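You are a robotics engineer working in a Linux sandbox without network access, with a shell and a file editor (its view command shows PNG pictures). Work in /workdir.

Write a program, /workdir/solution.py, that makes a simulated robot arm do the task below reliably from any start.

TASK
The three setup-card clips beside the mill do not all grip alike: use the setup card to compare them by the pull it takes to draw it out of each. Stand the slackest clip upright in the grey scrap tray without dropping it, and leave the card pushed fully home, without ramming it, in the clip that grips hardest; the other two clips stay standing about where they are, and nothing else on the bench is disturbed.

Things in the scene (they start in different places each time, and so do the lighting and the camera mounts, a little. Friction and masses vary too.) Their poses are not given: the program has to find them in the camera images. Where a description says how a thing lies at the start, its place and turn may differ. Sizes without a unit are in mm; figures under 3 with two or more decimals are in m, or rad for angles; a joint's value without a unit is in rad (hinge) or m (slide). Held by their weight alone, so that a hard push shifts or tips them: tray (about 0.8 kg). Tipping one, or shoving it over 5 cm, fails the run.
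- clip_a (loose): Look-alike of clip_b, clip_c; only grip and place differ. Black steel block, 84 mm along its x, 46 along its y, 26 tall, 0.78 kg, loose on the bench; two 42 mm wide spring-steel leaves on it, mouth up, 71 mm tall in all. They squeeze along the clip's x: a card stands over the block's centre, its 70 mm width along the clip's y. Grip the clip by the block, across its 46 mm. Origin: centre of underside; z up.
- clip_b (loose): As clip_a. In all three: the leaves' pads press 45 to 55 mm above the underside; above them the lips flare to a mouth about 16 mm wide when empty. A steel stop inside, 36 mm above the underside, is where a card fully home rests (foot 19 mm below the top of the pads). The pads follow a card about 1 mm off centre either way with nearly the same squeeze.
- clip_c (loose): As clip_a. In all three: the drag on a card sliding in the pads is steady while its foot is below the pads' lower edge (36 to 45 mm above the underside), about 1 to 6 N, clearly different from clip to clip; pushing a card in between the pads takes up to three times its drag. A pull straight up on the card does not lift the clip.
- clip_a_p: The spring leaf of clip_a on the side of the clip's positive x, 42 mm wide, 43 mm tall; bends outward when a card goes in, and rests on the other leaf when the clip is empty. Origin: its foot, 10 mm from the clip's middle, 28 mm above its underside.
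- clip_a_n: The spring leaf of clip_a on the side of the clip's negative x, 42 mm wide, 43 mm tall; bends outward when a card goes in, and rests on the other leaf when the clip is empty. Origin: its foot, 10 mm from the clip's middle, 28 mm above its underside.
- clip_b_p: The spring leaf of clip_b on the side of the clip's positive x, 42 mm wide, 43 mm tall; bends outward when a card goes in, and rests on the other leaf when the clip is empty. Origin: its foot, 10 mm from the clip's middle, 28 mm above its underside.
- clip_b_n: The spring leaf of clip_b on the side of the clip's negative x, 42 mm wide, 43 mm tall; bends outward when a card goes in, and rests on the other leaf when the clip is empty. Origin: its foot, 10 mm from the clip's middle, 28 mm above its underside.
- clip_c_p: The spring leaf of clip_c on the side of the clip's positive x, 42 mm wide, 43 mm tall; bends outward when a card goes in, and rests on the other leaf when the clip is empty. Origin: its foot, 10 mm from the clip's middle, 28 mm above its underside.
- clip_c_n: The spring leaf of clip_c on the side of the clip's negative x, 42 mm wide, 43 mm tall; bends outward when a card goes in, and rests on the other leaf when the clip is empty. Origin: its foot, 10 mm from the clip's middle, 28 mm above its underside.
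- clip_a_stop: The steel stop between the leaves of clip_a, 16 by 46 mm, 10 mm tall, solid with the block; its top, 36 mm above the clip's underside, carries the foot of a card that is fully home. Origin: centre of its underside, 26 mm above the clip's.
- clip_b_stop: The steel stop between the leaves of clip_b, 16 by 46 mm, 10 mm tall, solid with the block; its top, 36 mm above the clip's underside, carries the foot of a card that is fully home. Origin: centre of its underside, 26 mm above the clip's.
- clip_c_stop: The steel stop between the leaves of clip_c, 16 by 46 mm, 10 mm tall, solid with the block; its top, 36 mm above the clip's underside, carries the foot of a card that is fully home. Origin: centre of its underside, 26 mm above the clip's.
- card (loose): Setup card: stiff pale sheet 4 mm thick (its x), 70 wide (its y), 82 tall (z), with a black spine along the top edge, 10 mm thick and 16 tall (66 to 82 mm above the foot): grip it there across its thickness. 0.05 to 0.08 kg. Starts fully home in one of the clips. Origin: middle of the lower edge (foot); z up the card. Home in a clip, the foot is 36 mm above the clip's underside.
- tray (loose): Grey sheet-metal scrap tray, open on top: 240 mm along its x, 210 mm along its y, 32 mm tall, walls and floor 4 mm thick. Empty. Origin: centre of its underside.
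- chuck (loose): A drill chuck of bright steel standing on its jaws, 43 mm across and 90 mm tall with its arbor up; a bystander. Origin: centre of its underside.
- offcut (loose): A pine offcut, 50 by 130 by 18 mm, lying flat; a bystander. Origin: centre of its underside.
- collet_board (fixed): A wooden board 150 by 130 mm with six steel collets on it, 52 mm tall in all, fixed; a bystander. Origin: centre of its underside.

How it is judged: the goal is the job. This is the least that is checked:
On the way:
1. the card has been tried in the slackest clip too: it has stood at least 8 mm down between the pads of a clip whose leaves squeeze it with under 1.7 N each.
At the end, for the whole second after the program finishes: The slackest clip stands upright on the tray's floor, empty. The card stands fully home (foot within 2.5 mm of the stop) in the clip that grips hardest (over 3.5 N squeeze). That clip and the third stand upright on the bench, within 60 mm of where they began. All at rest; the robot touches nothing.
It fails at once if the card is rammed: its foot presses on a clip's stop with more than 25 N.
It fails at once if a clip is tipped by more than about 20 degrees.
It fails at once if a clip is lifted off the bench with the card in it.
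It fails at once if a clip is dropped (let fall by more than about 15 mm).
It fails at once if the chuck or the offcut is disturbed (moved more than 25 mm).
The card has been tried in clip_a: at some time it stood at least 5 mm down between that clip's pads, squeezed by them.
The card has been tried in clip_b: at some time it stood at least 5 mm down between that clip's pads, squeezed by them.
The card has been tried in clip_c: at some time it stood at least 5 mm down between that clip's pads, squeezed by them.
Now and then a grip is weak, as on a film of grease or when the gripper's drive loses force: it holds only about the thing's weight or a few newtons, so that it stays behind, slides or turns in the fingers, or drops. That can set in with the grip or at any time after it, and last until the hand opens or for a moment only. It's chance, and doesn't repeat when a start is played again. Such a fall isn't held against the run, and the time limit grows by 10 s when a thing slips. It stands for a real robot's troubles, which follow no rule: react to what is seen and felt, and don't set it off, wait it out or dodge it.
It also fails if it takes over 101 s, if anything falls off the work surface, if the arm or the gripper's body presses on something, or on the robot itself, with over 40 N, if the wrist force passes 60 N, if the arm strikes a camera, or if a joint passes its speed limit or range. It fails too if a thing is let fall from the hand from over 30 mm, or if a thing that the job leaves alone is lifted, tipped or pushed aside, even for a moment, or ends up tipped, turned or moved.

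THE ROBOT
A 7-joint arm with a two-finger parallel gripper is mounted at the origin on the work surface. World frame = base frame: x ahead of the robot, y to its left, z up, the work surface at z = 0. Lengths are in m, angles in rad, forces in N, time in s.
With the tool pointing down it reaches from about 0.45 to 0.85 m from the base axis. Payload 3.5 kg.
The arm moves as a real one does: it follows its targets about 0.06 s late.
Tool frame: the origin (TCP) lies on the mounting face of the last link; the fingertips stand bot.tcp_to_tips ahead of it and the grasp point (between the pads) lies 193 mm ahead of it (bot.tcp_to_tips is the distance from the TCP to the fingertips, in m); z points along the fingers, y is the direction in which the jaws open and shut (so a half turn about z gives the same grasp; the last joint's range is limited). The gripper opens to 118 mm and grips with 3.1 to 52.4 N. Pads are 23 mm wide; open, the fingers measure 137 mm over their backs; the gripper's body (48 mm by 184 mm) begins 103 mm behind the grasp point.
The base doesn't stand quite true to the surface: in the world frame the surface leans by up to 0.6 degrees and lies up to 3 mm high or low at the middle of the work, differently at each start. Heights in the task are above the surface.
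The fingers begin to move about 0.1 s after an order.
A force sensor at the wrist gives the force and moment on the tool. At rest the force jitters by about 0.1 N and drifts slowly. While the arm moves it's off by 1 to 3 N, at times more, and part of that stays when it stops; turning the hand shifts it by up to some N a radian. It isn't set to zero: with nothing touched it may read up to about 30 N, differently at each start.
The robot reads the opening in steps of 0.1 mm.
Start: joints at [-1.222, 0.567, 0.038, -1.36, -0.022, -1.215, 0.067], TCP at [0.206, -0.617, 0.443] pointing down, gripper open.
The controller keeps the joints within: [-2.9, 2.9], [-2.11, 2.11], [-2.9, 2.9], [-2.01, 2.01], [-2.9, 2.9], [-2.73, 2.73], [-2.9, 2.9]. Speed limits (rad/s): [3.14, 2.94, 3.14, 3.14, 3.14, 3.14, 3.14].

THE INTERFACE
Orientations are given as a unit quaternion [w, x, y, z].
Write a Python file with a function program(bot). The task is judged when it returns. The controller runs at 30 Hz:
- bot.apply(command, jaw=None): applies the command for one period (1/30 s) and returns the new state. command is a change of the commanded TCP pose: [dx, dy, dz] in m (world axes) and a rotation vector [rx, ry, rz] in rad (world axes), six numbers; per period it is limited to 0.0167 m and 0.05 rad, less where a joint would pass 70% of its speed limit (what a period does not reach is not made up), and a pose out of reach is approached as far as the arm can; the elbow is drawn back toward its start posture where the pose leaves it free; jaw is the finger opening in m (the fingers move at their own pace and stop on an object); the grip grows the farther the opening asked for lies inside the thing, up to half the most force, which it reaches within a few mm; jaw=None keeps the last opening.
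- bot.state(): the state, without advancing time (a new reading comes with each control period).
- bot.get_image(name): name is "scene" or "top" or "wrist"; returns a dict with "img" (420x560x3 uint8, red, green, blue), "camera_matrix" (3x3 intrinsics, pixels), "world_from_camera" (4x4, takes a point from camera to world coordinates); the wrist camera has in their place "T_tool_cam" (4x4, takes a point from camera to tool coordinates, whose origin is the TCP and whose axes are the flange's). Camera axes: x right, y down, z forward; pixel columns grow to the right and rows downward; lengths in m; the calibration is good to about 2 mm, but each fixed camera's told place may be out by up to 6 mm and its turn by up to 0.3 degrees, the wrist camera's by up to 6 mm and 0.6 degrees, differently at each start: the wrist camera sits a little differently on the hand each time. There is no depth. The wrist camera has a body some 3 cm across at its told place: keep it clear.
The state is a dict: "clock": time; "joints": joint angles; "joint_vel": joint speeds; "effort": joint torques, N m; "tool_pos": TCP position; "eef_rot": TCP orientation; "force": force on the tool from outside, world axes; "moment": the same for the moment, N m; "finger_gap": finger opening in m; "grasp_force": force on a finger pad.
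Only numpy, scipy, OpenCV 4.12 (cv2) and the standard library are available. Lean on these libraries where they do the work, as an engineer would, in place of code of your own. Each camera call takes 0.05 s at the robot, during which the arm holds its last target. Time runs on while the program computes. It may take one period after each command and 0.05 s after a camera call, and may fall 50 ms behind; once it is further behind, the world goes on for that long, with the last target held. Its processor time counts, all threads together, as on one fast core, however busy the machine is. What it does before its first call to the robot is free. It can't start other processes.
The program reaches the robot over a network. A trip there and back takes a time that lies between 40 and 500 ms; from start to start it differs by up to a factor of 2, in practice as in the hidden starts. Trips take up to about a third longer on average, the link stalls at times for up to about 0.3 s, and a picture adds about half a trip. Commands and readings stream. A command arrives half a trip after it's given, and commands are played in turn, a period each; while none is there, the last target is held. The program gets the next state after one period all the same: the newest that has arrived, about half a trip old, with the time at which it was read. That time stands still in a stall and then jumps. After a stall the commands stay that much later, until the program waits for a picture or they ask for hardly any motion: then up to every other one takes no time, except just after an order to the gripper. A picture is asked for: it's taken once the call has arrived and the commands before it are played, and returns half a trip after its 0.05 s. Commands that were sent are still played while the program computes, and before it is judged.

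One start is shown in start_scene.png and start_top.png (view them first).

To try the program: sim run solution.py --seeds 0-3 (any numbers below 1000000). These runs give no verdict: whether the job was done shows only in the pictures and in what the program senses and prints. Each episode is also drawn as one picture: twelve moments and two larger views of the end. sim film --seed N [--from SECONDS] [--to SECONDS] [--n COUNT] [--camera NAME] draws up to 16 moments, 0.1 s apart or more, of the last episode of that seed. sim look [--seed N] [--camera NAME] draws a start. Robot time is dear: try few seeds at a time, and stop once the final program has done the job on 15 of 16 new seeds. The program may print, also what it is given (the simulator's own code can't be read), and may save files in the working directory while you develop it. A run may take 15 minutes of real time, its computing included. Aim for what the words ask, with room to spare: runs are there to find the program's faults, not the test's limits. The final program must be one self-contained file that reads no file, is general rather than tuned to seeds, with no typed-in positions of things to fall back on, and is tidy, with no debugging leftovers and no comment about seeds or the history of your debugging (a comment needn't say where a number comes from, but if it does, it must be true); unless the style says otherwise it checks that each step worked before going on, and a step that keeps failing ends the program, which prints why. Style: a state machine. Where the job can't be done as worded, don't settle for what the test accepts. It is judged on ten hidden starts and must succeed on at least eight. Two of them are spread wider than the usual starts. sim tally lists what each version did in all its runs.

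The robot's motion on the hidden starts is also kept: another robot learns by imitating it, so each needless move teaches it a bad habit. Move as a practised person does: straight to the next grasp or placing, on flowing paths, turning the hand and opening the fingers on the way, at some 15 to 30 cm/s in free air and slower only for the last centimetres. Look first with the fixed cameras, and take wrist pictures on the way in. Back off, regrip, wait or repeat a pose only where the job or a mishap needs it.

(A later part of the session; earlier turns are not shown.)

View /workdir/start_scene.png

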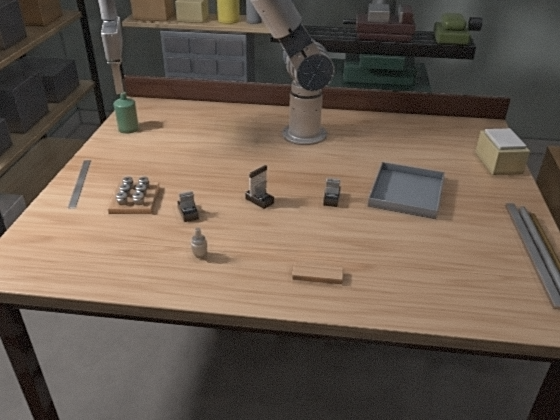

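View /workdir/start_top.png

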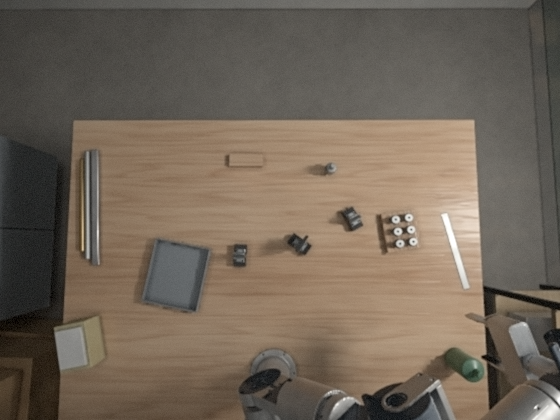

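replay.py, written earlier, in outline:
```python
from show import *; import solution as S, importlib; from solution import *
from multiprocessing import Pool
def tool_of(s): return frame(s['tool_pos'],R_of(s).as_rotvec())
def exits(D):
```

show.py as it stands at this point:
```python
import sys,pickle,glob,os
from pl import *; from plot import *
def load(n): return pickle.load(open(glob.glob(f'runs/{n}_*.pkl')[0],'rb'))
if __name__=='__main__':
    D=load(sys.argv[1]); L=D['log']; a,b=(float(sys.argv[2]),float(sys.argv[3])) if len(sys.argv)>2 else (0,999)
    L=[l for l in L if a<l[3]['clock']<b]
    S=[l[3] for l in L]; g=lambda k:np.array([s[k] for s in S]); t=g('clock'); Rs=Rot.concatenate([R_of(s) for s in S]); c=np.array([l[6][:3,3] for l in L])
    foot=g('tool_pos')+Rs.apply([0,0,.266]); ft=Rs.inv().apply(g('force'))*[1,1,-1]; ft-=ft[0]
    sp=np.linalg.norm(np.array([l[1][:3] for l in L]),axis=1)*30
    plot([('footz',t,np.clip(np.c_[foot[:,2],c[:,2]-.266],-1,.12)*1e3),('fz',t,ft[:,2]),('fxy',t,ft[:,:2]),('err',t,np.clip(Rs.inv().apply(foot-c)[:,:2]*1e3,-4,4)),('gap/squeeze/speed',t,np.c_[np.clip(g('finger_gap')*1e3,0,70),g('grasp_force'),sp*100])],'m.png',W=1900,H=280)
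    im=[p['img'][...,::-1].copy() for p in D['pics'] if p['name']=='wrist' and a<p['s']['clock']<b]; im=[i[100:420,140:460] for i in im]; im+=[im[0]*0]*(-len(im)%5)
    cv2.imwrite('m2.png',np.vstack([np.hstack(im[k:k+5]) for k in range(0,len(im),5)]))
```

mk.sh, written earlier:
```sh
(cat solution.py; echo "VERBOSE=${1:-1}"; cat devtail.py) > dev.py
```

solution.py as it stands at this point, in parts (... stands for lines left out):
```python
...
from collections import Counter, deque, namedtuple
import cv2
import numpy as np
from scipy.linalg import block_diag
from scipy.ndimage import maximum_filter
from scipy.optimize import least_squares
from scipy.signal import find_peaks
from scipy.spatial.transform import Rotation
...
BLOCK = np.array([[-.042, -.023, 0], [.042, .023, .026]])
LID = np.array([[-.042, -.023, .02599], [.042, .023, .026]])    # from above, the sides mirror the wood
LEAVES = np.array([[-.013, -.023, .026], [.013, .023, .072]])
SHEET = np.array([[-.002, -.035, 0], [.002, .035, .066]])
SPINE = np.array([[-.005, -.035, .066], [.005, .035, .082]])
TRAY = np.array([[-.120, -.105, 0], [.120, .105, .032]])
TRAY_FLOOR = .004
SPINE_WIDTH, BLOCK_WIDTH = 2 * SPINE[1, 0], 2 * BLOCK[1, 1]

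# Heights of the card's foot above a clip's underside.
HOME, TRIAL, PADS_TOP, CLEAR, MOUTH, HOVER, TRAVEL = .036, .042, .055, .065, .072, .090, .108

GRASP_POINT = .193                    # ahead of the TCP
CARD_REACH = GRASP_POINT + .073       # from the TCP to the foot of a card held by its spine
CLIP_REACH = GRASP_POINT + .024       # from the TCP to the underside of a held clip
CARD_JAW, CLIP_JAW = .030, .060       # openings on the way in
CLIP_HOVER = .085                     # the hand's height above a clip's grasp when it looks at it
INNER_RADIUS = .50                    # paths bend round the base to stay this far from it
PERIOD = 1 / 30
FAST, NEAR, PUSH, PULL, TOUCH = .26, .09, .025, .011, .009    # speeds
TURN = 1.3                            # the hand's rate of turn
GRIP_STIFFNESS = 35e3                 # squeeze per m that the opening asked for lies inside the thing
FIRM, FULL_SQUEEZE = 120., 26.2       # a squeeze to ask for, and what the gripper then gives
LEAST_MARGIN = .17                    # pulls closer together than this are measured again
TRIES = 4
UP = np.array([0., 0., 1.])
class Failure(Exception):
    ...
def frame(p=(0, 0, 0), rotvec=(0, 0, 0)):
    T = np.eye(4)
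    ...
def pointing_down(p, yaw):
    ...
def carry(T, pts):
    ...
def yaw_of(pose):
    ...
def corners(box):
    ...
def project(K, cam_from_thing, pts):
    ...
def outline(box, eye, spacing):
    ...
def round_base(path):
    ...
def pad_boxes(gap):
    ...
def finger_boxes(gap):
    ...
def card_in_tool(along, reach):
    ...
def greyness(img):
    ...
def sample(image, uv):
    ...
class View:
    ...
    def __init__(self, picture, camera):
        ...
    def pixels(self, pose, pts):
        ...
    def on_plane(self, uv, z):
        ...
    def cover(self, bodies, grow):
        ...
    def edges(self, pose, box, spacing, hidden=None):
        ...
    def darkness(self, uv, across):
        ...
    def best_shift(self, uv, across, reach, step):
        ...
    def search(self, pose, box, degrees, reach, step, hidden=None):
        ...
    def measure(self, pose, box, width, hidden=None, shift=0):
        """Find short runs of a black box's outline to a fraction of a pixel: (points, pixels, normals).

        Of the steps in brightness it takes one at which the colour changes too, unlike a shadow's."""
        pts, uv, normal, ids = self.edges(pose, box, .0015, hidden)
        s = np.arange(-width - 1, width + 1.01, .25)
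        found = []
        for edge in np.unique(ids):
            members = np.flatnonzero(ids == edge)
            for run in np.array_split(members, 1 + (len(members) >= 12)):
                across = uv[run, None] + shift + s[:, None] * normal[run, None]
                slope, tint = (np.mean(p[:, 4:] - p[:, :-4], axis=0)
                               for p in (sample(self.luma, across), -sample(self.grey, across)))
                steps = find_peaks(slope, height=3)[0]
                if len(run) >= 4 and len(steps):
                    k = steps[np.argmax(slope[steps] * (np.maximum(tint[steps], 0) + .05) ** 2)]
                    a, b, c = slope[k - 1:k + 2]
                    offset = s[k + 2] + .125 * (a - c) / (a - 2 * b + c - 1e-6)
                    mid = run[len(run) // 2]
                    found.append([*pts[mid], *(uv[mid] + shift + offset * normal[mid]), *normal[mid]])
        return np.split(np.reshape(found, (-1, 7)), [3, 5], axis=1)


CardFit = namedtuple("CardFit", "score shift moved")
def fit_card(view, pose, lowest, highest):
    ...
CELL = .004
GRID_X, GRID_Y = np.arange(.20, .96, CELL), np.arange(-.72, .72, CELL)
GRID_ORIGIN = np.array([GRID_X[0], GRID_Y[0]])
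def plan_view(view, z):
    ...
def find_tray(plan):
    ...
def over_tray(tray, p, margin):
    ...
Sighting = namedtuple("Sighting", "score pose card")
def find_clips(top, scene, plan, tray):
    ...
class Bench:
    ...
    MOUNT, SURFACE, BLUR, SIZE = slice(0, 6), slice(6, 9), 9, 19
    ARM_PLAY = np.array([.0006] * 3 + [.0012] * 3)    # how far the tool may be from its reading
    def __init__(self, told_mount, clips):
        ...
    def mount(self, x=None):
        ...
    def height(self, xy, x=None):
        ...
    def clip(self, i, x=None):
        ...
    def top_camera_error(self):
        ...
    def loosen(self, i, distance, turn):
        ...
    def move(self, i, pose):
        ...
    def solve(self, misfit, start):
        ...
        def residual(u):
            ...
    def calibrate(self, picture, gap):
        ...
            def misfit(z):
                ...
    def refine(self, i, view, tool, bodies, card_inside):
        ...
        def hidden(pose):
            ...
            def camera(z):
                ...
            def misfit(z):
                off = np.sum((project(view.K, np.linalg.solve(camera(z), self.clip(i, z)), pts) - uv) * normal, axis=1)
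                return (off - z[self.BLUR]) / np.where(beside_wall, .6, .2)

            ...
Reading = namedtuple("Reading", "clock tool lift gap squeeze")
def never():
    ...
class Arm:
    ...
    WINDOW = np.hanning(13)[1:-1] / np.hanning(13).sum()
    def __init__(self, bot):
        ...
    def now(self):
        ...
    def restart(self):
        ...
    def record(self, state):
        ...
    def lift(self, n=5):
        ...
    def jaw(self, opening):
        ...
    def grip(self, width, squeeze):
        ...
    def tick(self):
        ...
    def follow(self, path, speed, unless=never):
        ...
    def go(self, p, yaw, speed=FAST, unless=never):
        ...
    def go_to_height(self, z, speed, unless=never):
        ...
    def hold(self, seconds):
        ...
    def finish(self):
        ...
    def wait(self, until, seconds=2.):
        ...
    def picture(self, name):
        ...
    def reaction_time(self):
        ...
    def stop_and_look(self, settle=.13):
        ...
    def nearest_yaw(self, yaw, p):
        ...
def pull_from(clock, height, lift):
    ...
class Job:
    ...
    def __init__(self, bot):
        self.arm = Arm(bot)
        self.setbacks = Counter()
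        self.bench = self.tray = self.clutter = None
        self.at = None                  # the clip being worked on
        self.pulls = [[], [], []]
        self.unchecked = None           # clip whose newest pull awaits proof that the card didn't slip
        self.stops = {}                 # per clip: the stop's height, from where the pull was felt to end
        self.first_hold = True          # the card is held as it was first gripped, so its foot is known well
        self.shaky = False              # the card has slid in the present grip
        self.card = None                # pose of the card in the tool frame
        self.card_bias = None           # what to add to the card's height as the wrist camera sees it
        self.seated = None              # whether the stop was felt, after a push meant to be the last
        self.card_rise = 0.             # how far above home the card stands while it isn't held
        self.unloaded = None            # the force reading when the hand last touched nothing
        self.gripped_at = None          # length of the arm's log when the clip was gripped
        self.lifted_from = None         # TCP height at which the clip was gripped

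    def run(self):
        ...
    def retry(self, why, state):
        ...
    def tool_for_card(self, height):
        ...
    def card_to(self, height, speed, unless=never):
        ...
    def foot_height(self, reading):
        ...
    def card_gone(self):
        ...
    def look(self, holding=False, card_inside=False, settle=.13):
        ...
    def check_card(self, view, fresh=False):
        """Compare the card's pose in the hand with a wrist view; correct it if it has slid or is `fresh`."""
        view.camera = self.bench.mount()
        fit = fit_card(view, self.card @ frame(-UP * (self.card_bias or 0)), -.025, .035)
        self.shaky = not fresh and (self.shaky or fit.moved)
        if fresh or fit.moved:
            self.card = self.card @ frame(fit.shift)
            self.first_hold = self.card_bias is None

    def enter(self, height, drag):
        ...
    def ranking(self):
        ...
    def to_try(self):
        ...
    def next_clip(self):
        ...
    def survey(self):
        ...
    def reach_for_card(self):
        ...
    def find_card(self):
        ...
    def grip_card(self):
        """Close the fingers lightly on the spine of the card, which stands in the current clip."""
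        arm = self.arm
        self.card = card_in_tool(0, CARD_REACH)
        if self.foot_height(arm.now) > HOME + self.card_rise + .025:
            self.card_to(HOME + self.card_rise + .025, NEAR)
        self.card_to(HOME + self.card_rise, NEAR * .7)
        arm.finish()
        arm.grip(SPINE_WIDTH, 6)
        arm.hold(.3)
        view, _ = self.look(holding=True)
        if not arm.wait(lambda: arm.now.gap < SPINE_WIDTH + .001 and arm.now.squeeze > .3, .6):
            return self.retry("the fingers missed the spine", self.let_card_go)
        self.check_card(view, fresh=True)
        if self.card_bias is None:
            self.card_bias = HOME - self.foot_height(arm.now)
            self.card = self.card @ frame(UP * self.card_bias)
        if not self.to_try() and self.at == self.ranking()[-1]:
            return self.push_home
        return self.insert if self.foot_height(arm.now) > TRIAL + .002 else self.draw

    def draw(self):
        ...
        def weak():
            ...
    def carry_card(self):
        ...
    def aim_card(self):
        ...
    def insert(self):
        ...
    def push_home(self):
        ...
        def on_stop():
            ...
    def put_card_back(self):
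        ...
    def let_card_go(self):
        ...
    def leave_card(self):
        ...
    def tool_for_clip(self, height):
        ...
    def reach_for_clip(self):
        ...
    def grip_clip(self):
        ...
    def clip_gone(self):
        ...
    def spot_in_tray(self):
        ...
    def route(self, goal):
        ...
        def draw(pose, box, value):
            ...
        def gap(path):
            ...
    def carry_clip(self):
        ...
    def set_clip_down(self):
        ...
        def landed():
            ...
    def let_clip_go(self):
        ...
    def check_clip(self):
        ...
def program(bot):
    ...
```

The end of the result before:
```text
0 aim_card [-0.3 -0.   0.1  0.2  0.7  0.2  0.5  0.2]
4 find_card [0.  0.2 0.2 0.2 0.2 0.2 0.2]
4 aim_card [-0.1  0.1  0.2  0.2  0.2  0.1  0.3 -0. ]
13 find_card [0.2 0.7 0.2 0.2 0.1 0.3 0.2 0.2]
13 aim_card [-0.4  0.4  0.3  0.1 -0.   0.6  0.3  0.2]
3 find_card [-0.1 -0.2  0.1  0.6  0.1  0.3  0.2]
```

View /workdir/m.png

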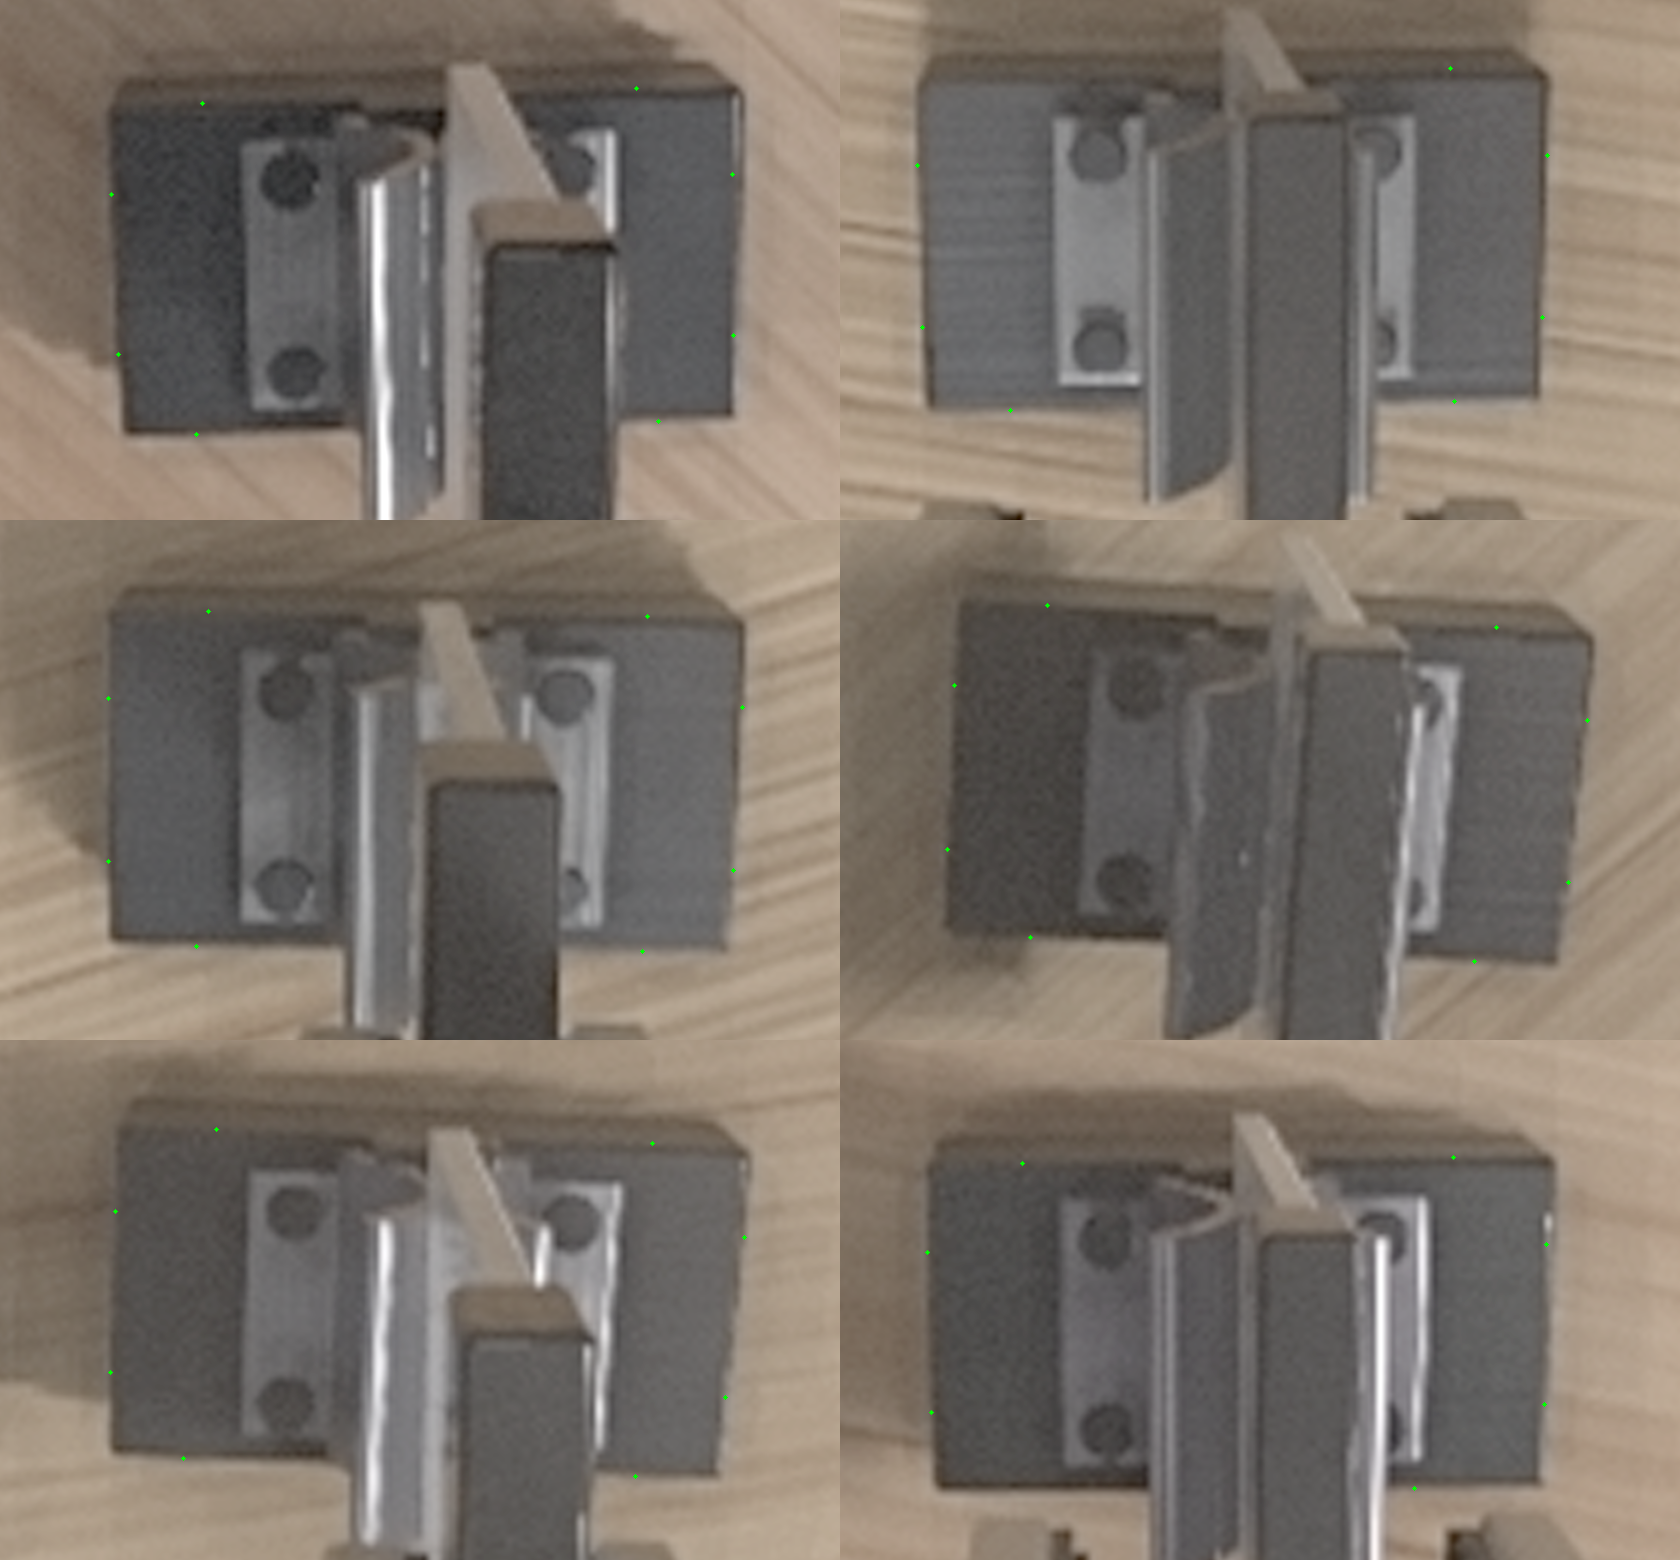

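```bash
cd /workdir; export OMP_NUM_THREADS=1 OPENBLAS_NUM_THREADS=1; cp solution.py keep.py
for v in "2 .35" "1 .35" "1.5 .35" "1.5 .5"; do set -- $v; sed "s/+ .05) \*\* 2)/+ .05) ** $1)/; s/beside_wall, .6, .2)/beside_wall, .8, $2)/" keep.py > solution.py; echo $v; python3 replay.py | awk '/^(0|4|13|17|18) |rms/ || $3>0 || $5>1.5'; done; cp keep.py solution.py
```

```text
2 .35
0 fails 0 spread 2.0 z [-0.7  0.2 -2.3] felt-seen [0.1 3.4]
4 fails 0 spread 0.6 z [-0.8 -2.2 -3.7] felt-seen [1.1 3. ]
13 fails 0 spread 0.9 z [-0.2 -2.5 -5.4] felt-seen [-0.5  2. ]
17 fails 0 spread 0.3 z [-4.  -6.2] felt-seen []
18 fails 0 spread 0.1 z [-3.6] felt-seen []
rms 1.17 max 3.45
1 .35
0 fails 0 spread 0.5 z [-0.7  0.2 -0.5] felt-seen [0.1 1.5]
4 fails 0 spread 0.6 z [-0.8 -2.3 -3.7] felt-seen [1.1 3. ]
13 fails 0 spread 0.9 z [-0.2 -2.5 -5.4] felt-seen [-0.5  2. ]
17 fails 0 spread 0.3 z [-4.  -6.3] felt-seen []
18 fails 0 spread 0.1 z [-3.6] felt-seen []
rms 1.11 max 3.04
1.5 .35
0 fails 0 spread 0.5 z [-0.7  0.2 -0.5] felt-seen [0.1 1.5]
4 fails 0 spread 0.6 z [-0.8 -2.3 -3.7] felt-seen [1.1 3. ]
13 fails 0 spread 0.9 z [-0.2 -2.5 -5.4] felt-seen [-0.5  2. ]
17 fails 0 spread 0.3 z [-4.  -6.3] felt-seen []
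18 fails 0 spread 0.1 z [-3.6] felt-seen []
rms 1.11 max 3.04
1.5 .5
0 fails 0 spread 0.8 z [-0.8 -0.1 -0.6] felt-seen [0.3 1.6]
4 fails 0 spread 0.6 z [-0.8 -1.9 -3.4] felt-seen [0.8 2.8]
13 fails 0 spread 1.1 z [-0.3 -2.1 -5.1] felt-seen [-1.   1.7]
17 fails 0 spread 0.3 z [-3.8 -5.7] felt-seen []
18 fails 0 spread 0.1 z [-3.3] felt-seen []
rms 1.06 max 2.85
```

```bash
cd /workdir; export OMP_NUM_THREADS=1 OPENBLAS_NUM_THREADS=1; sed -i "s/+ .05) \*\* 2)/+ .05) ** 1.5)/; s/beside_wall, .6, .2)/beside_wall, .8, .35)/; s/.036, .042, .055/.036, .043, .055/" solution.py
python3 - <<'E'
s=open('solution.py').read()
a="            self.card = self.card @ frame(UP * self.card_bias)\n"
assert a in s
s=s.replace(a,a+"            self.first_hold = abs(self.card_bias) < .004\n")
s=s.replace("self.first_hold = True          # the card is held as it was first gripped, so its foot is known well","self.first_hold = False         # the card is held as it was first gripped, with clip and spine agreeing on how")
s=s.replace("self.first_hold = self.card_bias is None","self.first_hold = False").replace("first_hold","sure_of_foot").replace("sure_of_foot = False         #","sure_of_foot = False       #")
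open('solution.py','w').write(s)
E
sh mk.sh 1; (cat dev.py fault.py; echo "FAULTS=[('draw',14,.0104,1),('insert',3,.01001,1),('push_home',3,.01001,1),('carry_clip',40,.048,0)]") > devf.py; sim run devf.py --seeds 15
```

```bash
cd /workdir; export OMP_NUM_THREADS=1 OPENBLAS_NUM_THREADS=1; for s in $(seq 24 83); do for c in top scene wrist; do p=$(sim look --seed $s --camera $c | awk '{print $2}'); mv $p L/${c}_$s.png; done; done
cat > t15.py <<'E'
from replay import *
for n in (0,4,5,6,7,8): P=load(n)['pics']; print(P[0]['world_from_camera'][:3,3]*1e3,P[0]['camera_matrix'][0],P[1]['world_from_camera'][:3,3]*1e3,P[2]['T_tool_cam'][:3,3]*1e3,P[2]['camera_matrix'][0])
D=pickle.load(open('d/p0_0.pkl','rb')); np.set_printoptions(precision=2); ims=[]
for s in range(24,84):
    pic=lambda n:dict(D[n],img=cv2.imread(f'L/{n}_{s}.png')[...,::-1].copy())
    top,scene=[View(pic(n),D[n]['world_from_camera']) for n in('top','scene')]; plan=plan_view(top,.032); tray=find_tray(plan); C=find_clips(top,scene,plan,tray)
    B=Bench(D['wrist']['T_tool_cam'],[c.pose for c in C[:3]]); ok=B.calibrate(pic('wrist'),.1179)
    print(s,np.array([c.score for c in C[:4]]),np.sort([c.card for c in C[:3]]),np.array([np.hypot(*c.pose[:2,3]) for c in C[:3]]),'%.2f'%np.hypot(*tray[:2,3]),ok,(B.x[:6]*1e3).round())
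    im=top.img[...,::-1].copy()
    for p,b in [(c.pose,BLOCK) for c in C[:3]]+[(tray,TRAY)]: cv2.polylines(im,[top.pixels(p,corners(b)[[1,3,7,5]]).round().astype(np.int32)],True,(0,255,0))
    ims.append(im[140:330,110:440])
cv2.imwrite('m.png',np.vstack([np.hstack(ims[k:k+6]) for k in range(0,60,6)]))
E
python3 t15.py
```

View /workdir/m.png

```text
seed 15: ran (10.29 s, 0.13 s of it while the program computed)
  peaks (forces smoothed over 0.04 s; joint_speed as a share of its limit): {'wrist_N': 4.73, 'joint_speed': 0.27}
  printed:
      0.5 survey at=0 [ 514.52 -124.11    0.  ] None
      2.9 reach_for_card at=0 [ 514.52 -124.11    0.  ] [  0.   0. 266.]
      3.6 find_card at=0 [ 515.79 -127.61   -3.48] [  0.   0. 266.]
          fit_card (1.01, array([ 0.  , -4.25, -1.5 ]), True)
      5.3 grip_card at=0 [ 515.38 -127.25   -4.13] [ -4.25   0.   267.03]
       INJECT ('draw', 14, 0.0104, 1)
    7.9 s: the grip on the card gave way
      7.9 draw at=0 [ 515.38 -127.25   -4.13] [ -4.25   0.   267.03]
          fit_card (0.37, array([  0.,   0., -15.]), True)
      8.7 put_card_back at=0 [ 515.38 -127.25   -4.13] [ -4.25   0.   282.03]
          fit_card (0.29, array([ 0.,  0., 16.]), False)
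    Stopped: the card is neither in the fingers nor in the clip: it has fallen
    x [  3.21  -0.57   3.89   5.84   6.7   -3.22  -4.11   1.18   1.95 200.8 ]
    saved 19
seed 15 drawn, picture: /workdir/pics/film_23_15.png
1 run
```

```text
[ 504.9  -39.5 1192.4] [310.2   0.  276.9] [1892.4  121.7  963.4] [ 71.3 -14.4  21. ] [396.6   0.  279.7]
[ 496.3  -22.  1212.3] [310.2   0.  276.9] [1903.   103.9  912.4] [ 71.3 -14.4  21. ] [396.6   0.  279.7]
[ 495.4  -14.6 1217.7] [310.2   0.  276.9] [1909.2  128.   947.8] [ 71.3 -14.4  21. ] [396.6   0.  279.7]
[ 499.6  -25.6 1213.8] [310.2   0.  276.9] [1901.3  115.   958.2] [ 71.3 -14.4  21. ] [396.6   0.  279.7]
[ 498.3  -21.7 1200.5] [310.2   0.  276.9] [1898.8  106.   947.6] [ 71.3 -14.3  21. ] [396.6   0.  279.7]
[ 479.8  -41.2 1195. ] [310.2   0.  276.9] [1880.2  104.   930.8] [ 71.3 -14.4  21. ] [396.6   0.  279.7]
24 [1.16 1.14 1.13] [0.18 0.19 0.83] [0.55 0.44 0.49] 0.55 True [ 3.  4. -1. -1.  5.  2.]
25 [1.01 0.98 0.87] [0.14 0.22 1.01] [0.55 0.72 0.45] 0.67 True [ 2. -4.  0. -1.  7. -0.]
26 [1.12 0.97 0.94] [0.23 0.25 0.34] [0.61 0.46 0.59] 0.68 True [-1. -6.  0.  3.  6. -7.]
27 [1.1  1.1  1.06] [0.21 0.35 0.9 ] [0.6  0.71 0.48] 0.71 True [-4. -0. -2. -1. -6. -2.]
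28 [1.22 1.1  1.08] [0.15 0.42 0.75] [0.48 0.56 0.69] 0.69 True [ -1.   1.   1.  -2.   5. -15.]
29 [1.1  0.99 0.99] [0.22 0.27 0.41] [0.53 0.45 0.59] 0.55 True [-2. -5.  2.  1.  1.  5.]
30 [1.22 1.2  1.06 0.69] [0.21 0.26 0.9 ] [0.43 0.47 0.48] 0.64 True [-2. -4. -3. -4.  7. -2.]
31 [1.18 1.17 0.77] [0.16 0.24 0.86] [0.66 0.55 0.43] 0.50 True [ -2.   2.  -0.   0. -15.  -1.]
32 [1.18 1.16 1.1 ] [0.31 0.35 0.73] [0.64 0.49 0.5 ] 0.55 True [ 1. -1.  1. -1. -4.  1.]
33 [1.16 1.08 0.97] [0.2  0.25 0.71] [0.58 0.56 0.61] 0.70 True [-2.  4.  1. -2.  5. -9.]
34 [1.04 0.97 0.93] [0.13 0.16 0.62] [0.51 0.65 0.52] 0.54 True [ 2. -5. -0.  2. -4. -3.]
35 [1.12 1.11 1.09] [0.16 0.47 0.85] [0.64 0.56 0.44] 0.54 True [-3. -4. -5.  1.  5.  3.]
36 [1.28 1.2  0.9  0.71] [0.18 0.29 0.83] [0.47 0.58 0.64] 0.57 True [-0. -1. -1. -4. -9. 16.]
37 [1.34 1.32 1.31 0.78] [0.2  0.52 0.88] [0.61 0.49 0.72] 0.59 True [ -2.  -2.  -2.  -1.   4. -17.]
38 [1.07 1.02 0.98] [0.19 0.28 0.3 ] [0.62 0.47 0.72] 0.64 True [-3. -4.  1.  3.  2. -9.]
39 [1.19 1.15 1.04] [0.22 0.26 0.91] [0.49 0.55 0.58] 0.65 True [ -1.   2.  -1.   4. -11.   6.]
40 [1.05 0.94 0.93] [0.13 0.26 0.3 ] [0.57 0.53 0.45] 0.57 True [ 2. -1. -4.  2.  5.  2.]
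41 [1.24 1.14 1.11] [0.18 0.26 0.96] [0.56 0.54 0.73] 0.61 True [  2.   1.   3.   3. -13.   5.]
42 [0.93 0.92 0.91] [0.12 0.33 0.35] [0.54 0.65 0.56] 0.61 True [ 1. -2.  0. -2. -1. -1.]
43 [1.39 1.33 1.15 0.64] [0.21 0.28 0.85] [0.5  0.65 0.61] 0.57 True [-1.  2.  2. -2. -3. -6.]
44 [1.36 1.3  1.28] [0.21 0.23 1.  ] [0.54 0.51 0.54] 0.59 True [  1.  -1.   1.   5.   3. -18.]
45 [1.22 1.18 1.16 0.71] [0.25 0.31 1.09] [0.53 0.5  0.6 ] 0.56 True [-1. -3. -2.  2. -2. -4.]
46 [1.1  1.08 1.07] [0.26 0.32 0.77] [0.69 0.59 0.48] 0.51 True [-1.  2.  1. -4.  2.  1.]
47 [1.34 1.26 1.18 0.62] [0.12 0.19 0.93] [0.63 0.52 0.51] 0.67 True [ 1.  2. -3.  2. -6. -3.]
48 [1.09 1.03 0.93 0.61] [0.24 0.27 0.37] [0.58 0.64 0.69] 0.52 True [ 2.  4. -0. -4.  2. -4.]
49 [0.98 0.92 0.87] [0.15 0.18 0.36] [0.45 0.5  0.51] 0.67 True [-3.  1.  1.  3.  2.  1.]
50 [1.25 1.13 1.09] [0.22 0.23 1.  ] [0.57 0.46 0.51] 0.62 True [-5. -1.  1.  1.  6. -8.]
51 [1.27 1.26 1.09 0.63] [0.22 0.23 0.8 ] [0.55 0.56 0.56] 0.61 True [-0.  1. -4. -2.  7. -1.]
52 [1.31 1.3  1.25] [0.24 0.26 1.03] [0.54 0.52 0.47] 0.51 True [-1. -4. -5.  3.  4. -3.]
53 [1.28 1.28 1.17] [0.25 0.3  0.96] [0.52 0.7  0.52] 0.63 True [-1.  0. -2. -2.  4. -4.]
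54 [1.06 0.99 0.84] [0.16 0.23 1.02] [0.64 0.64 0.56] 0.54 True [ -1.  -1.  -1.  -2.  10. -19.]
55 [1.06 1.06 1.01] [0.17 0.26 0.73] [0.59 0.69 0.5 ] 0.72 True [ 0.  1.  5.  4. -1. -1.]
56 [1.35 1.35 1.27 0.69] [0.18 0.3  1.03] [0.54 0.65 0.58] 0.55 True [-3.  2. -1. -3. -2. -5.]
57 [1.13 1.01 0.98] [0.2  0.32 0.34] [0.62 0.45 0.53] 0.62 True [-1.  1.  5.  2.  4. -5.]
58 [0.97 0.88 0.86] [0.12 0.54 0.63] [0.49 0.54 0.62] 0.52 True [ 1.  2.  1.  1. -1.  1.]
59 [1.25 1.2  1.17 0.66] [0.14 0.38 0.96] [0.49 0.5  0.56] 0.63 True [ 0.  1. -1.  2.  3.  1.]
60 [1.09 1.01 1.   0.65] [0.2  0.21 0.88] [0.68 0.57 0.69] 0.60 True [ -2.   3.  -2.  -2. -11.   2.]
61 [1.31 1.19 1.16] [0.16 0.24 0.94] [0.54 0.51 0.58] 0.68 True [ 1. -3. -2.  1.  1. -6.]
62 [1.32 1.21 1.14 0.61] [0.36 0.39 1.07] [0.7  0.47 0.63] 0.57 True [-0. -5.  1.  1.  0. -8.]
63 [1.17 1.14 1.09 0.69] [0.16 0.29 1.  ] [0.52 0.6  0.55] 0.48 True [ 2. -2. -1. -2.  2.  1.]
64 [1.21 1.17 1.15] [0.18 0.31 0.8 ] [0.52 0.6  0.45] 0.52 True [ 0.  1. -4.  3.  5.  1.]
65 [1.16 1.15 1.02 0.61] [0.22 0.38 0.76] [0.51 0.6  0.53] 0.53 True [ 2. -3.  2. -1. -2. -4.]
66 [1.35 1.32 1.1 ] [0.29 0.3  0.94] [0.52 0.64 0.71] 0.67 True [  1.  -0.   1.   1.   8. -14.]
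67 [1.33 1.33 1.3  0.67] [0.23 0.33 1.05] [0.6  0.44 0.66] 0.68 True [ -1.  -6.  -2.   2. -10.  16.]
68 [1.   0.94 0.92] [0.15 0.23 0.93] [0.54 0.6  0.57] 0.65 True [-0. -1.  2.  0. -4.  1.]
69 [1.08 1.06 1.05 0.66] [0.2  0.26 0.73] [0.48 0.52 0.6 ] 0.58 True [-2.  3.  1. -0.  1. -7.]
70 [1.16 1.12 1.11 0.62] [0.16 0.26 0.91] [0.52 0.64 0.67] 0.69 True [ 3. -2.  2.  1.  6. -9.]
Traceback (most recent call last):
  File "/workdir/t15.py", line 7, in <module>
    B=Bench(D['wrist']['T_tool_cam'],[c.pose for c in C[:3]]); ok=B.calibrate(pic('wrist'),.1179)
                                                                  ~~~~~~~~~~~^^^^^^^^^^^^^^^^^^^^
  File "/workdir/solution.py", line 369, in calibrate
    z, P = self.solve(misfit, z)
           ~~~~~~~~~~^^^^^^^^^^^
  File "/workdir/solution.py", line 350, in solve
    fit = least_squares(residual, np.linalg.solve(root, start - mean), method="lm", ftol=1e-3, xtol=1e-3)
                                  ~~~~~~~~~~~~~~~^^^^^^^^^^^^^^^^^^^^
ValueError: solve1: Input operand 1 has a mismatch in its core dimension 0, with gufunc signature (m,m),(m)->(m) (size 19 is different from 25)
```

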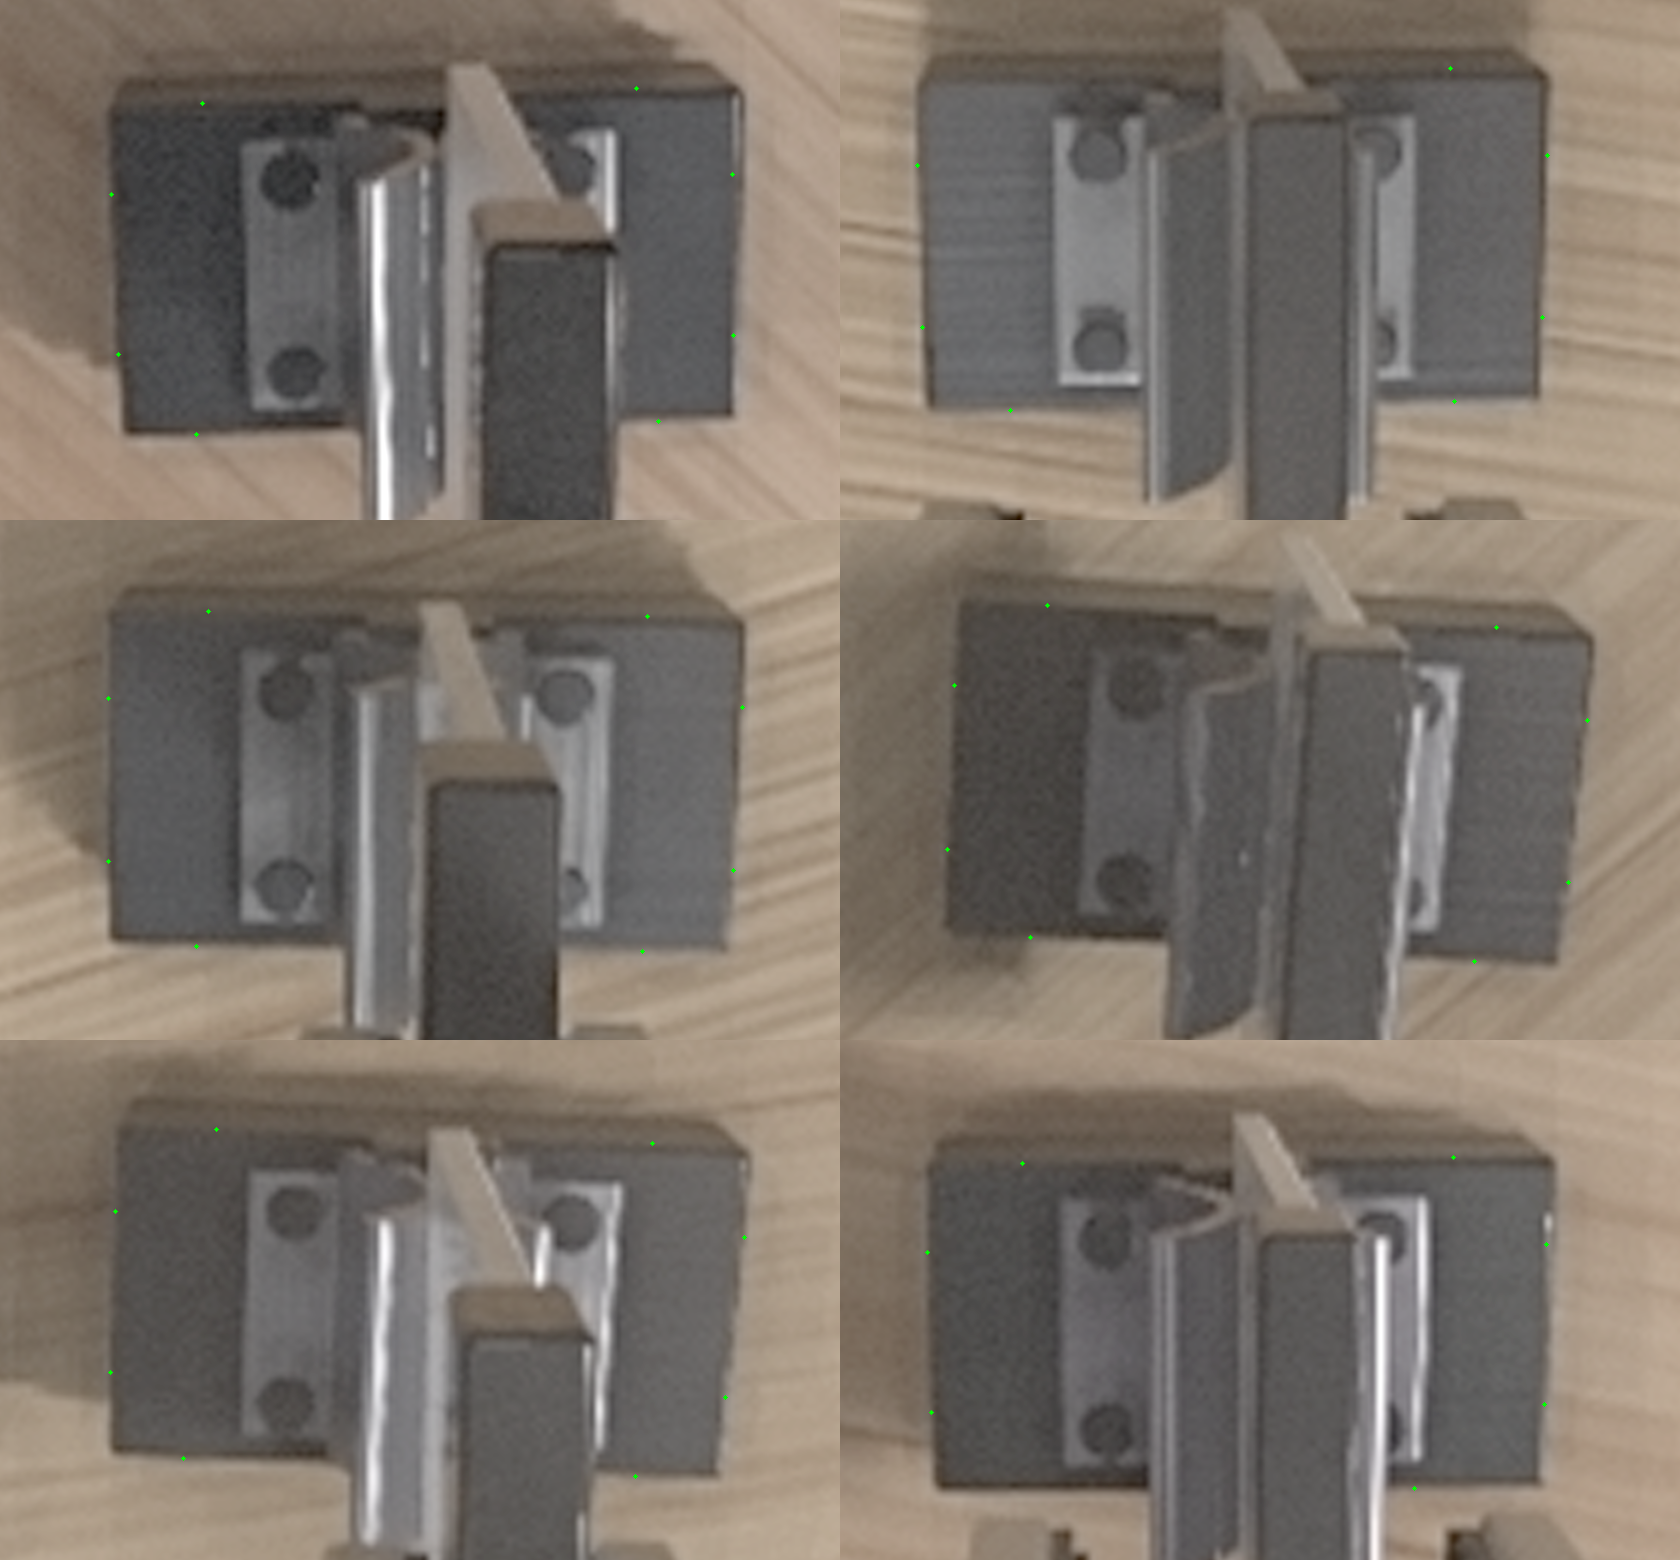

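```bash
cd /workdir; mkdir -p S; cat > snap.py <<'E'
import pickle,os
def program(bot):
    D={n:bot.get_image(n) for n in ('top','scene','wrist')}; pickle.dump(D,open('S/%d.pkl'%os.getpid(),'wb'))
E
for s in 26 38 40 42 58 31 71; do sim run snap.py --seeds $s >/dev/null; mv S/[0-9]*.pkl S/s$s.pkl; done
cat > t16.py <<'E'
from replay import *
np.set_printoptions(precision=2); ims=[]
for f in sorted(glob.glob('S/s*.pkl')):
    D=pickle.load(open(f,'rb')); top,scene=[View(D[n],D[n]['world_from_camera']) for n in('top','scene')]; plan=plan_view(top,.032); tray=find_tray(plan); C=find_clips(top,scene,plan,tray)
    print(f,np.array([c.score for c in C[:4]]),np.array([c.card for c in C[:3]]),np.array([np.hypot(*c.pose[:2,3]) for c in C[:3]]))
    im=top.img[...,::-1].copy()
    for p,b in [(c.pose,BLOCK) for c in C[:3]]+[(tray,TRAY)]: cv2.polylines(im,[top.pixels(p,corners(b)[[1,3,7,5]]).round().astype(np.int32)],True,(0,255,0))
    ims.append(cv2.resize(np.vstack([im[140:330,110:440],scene.img[120:290,110:440,::-1]]),None,fx=1.5,fy=1.5))
ims+=[ims[0]*0]*(-len(ims)%4); cv2.imwrite('m.png',np.vstack([np.hstack(ims[k:k+4]) for k in range(0,len(ims),4)]))
E
python3 t16.py; cp m.png a.png; python3 show.py 19
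```

View /workdir/a.png

View /workdir/m2.png

```text
S/s26.pkl [1.25 1.19 1.18] [0.21 0.89 0.27] [0.57 0.6  0.44]
S/s31.pkl [1.19 1.19 0.76] [0.87 0.23 0.28] [0.69 0.56 0.44]
S/s38.pkl [1.2  1.18 1.15] [0.2  0.9  0.29] [0.45 0.7  0.6 ]
S/s40.pkl [1.25 1.19 1.18 0.66] [0.27 0.97 0.14] [0.56 0.46 0.52]
S/s42.pkl [1.21 1.11 1.08] [1.   0.13 0.15] [0.51 0.55 0.64]
S/s58.pkl [1.15 1.14 1.14] [0.12 0.89 0.52] [0.49 0.56 0.63]
S/s71.pkl [1.09 0.8  0.77] [0.16 0.49 0.13] [0.47 0.61 0.44]
```

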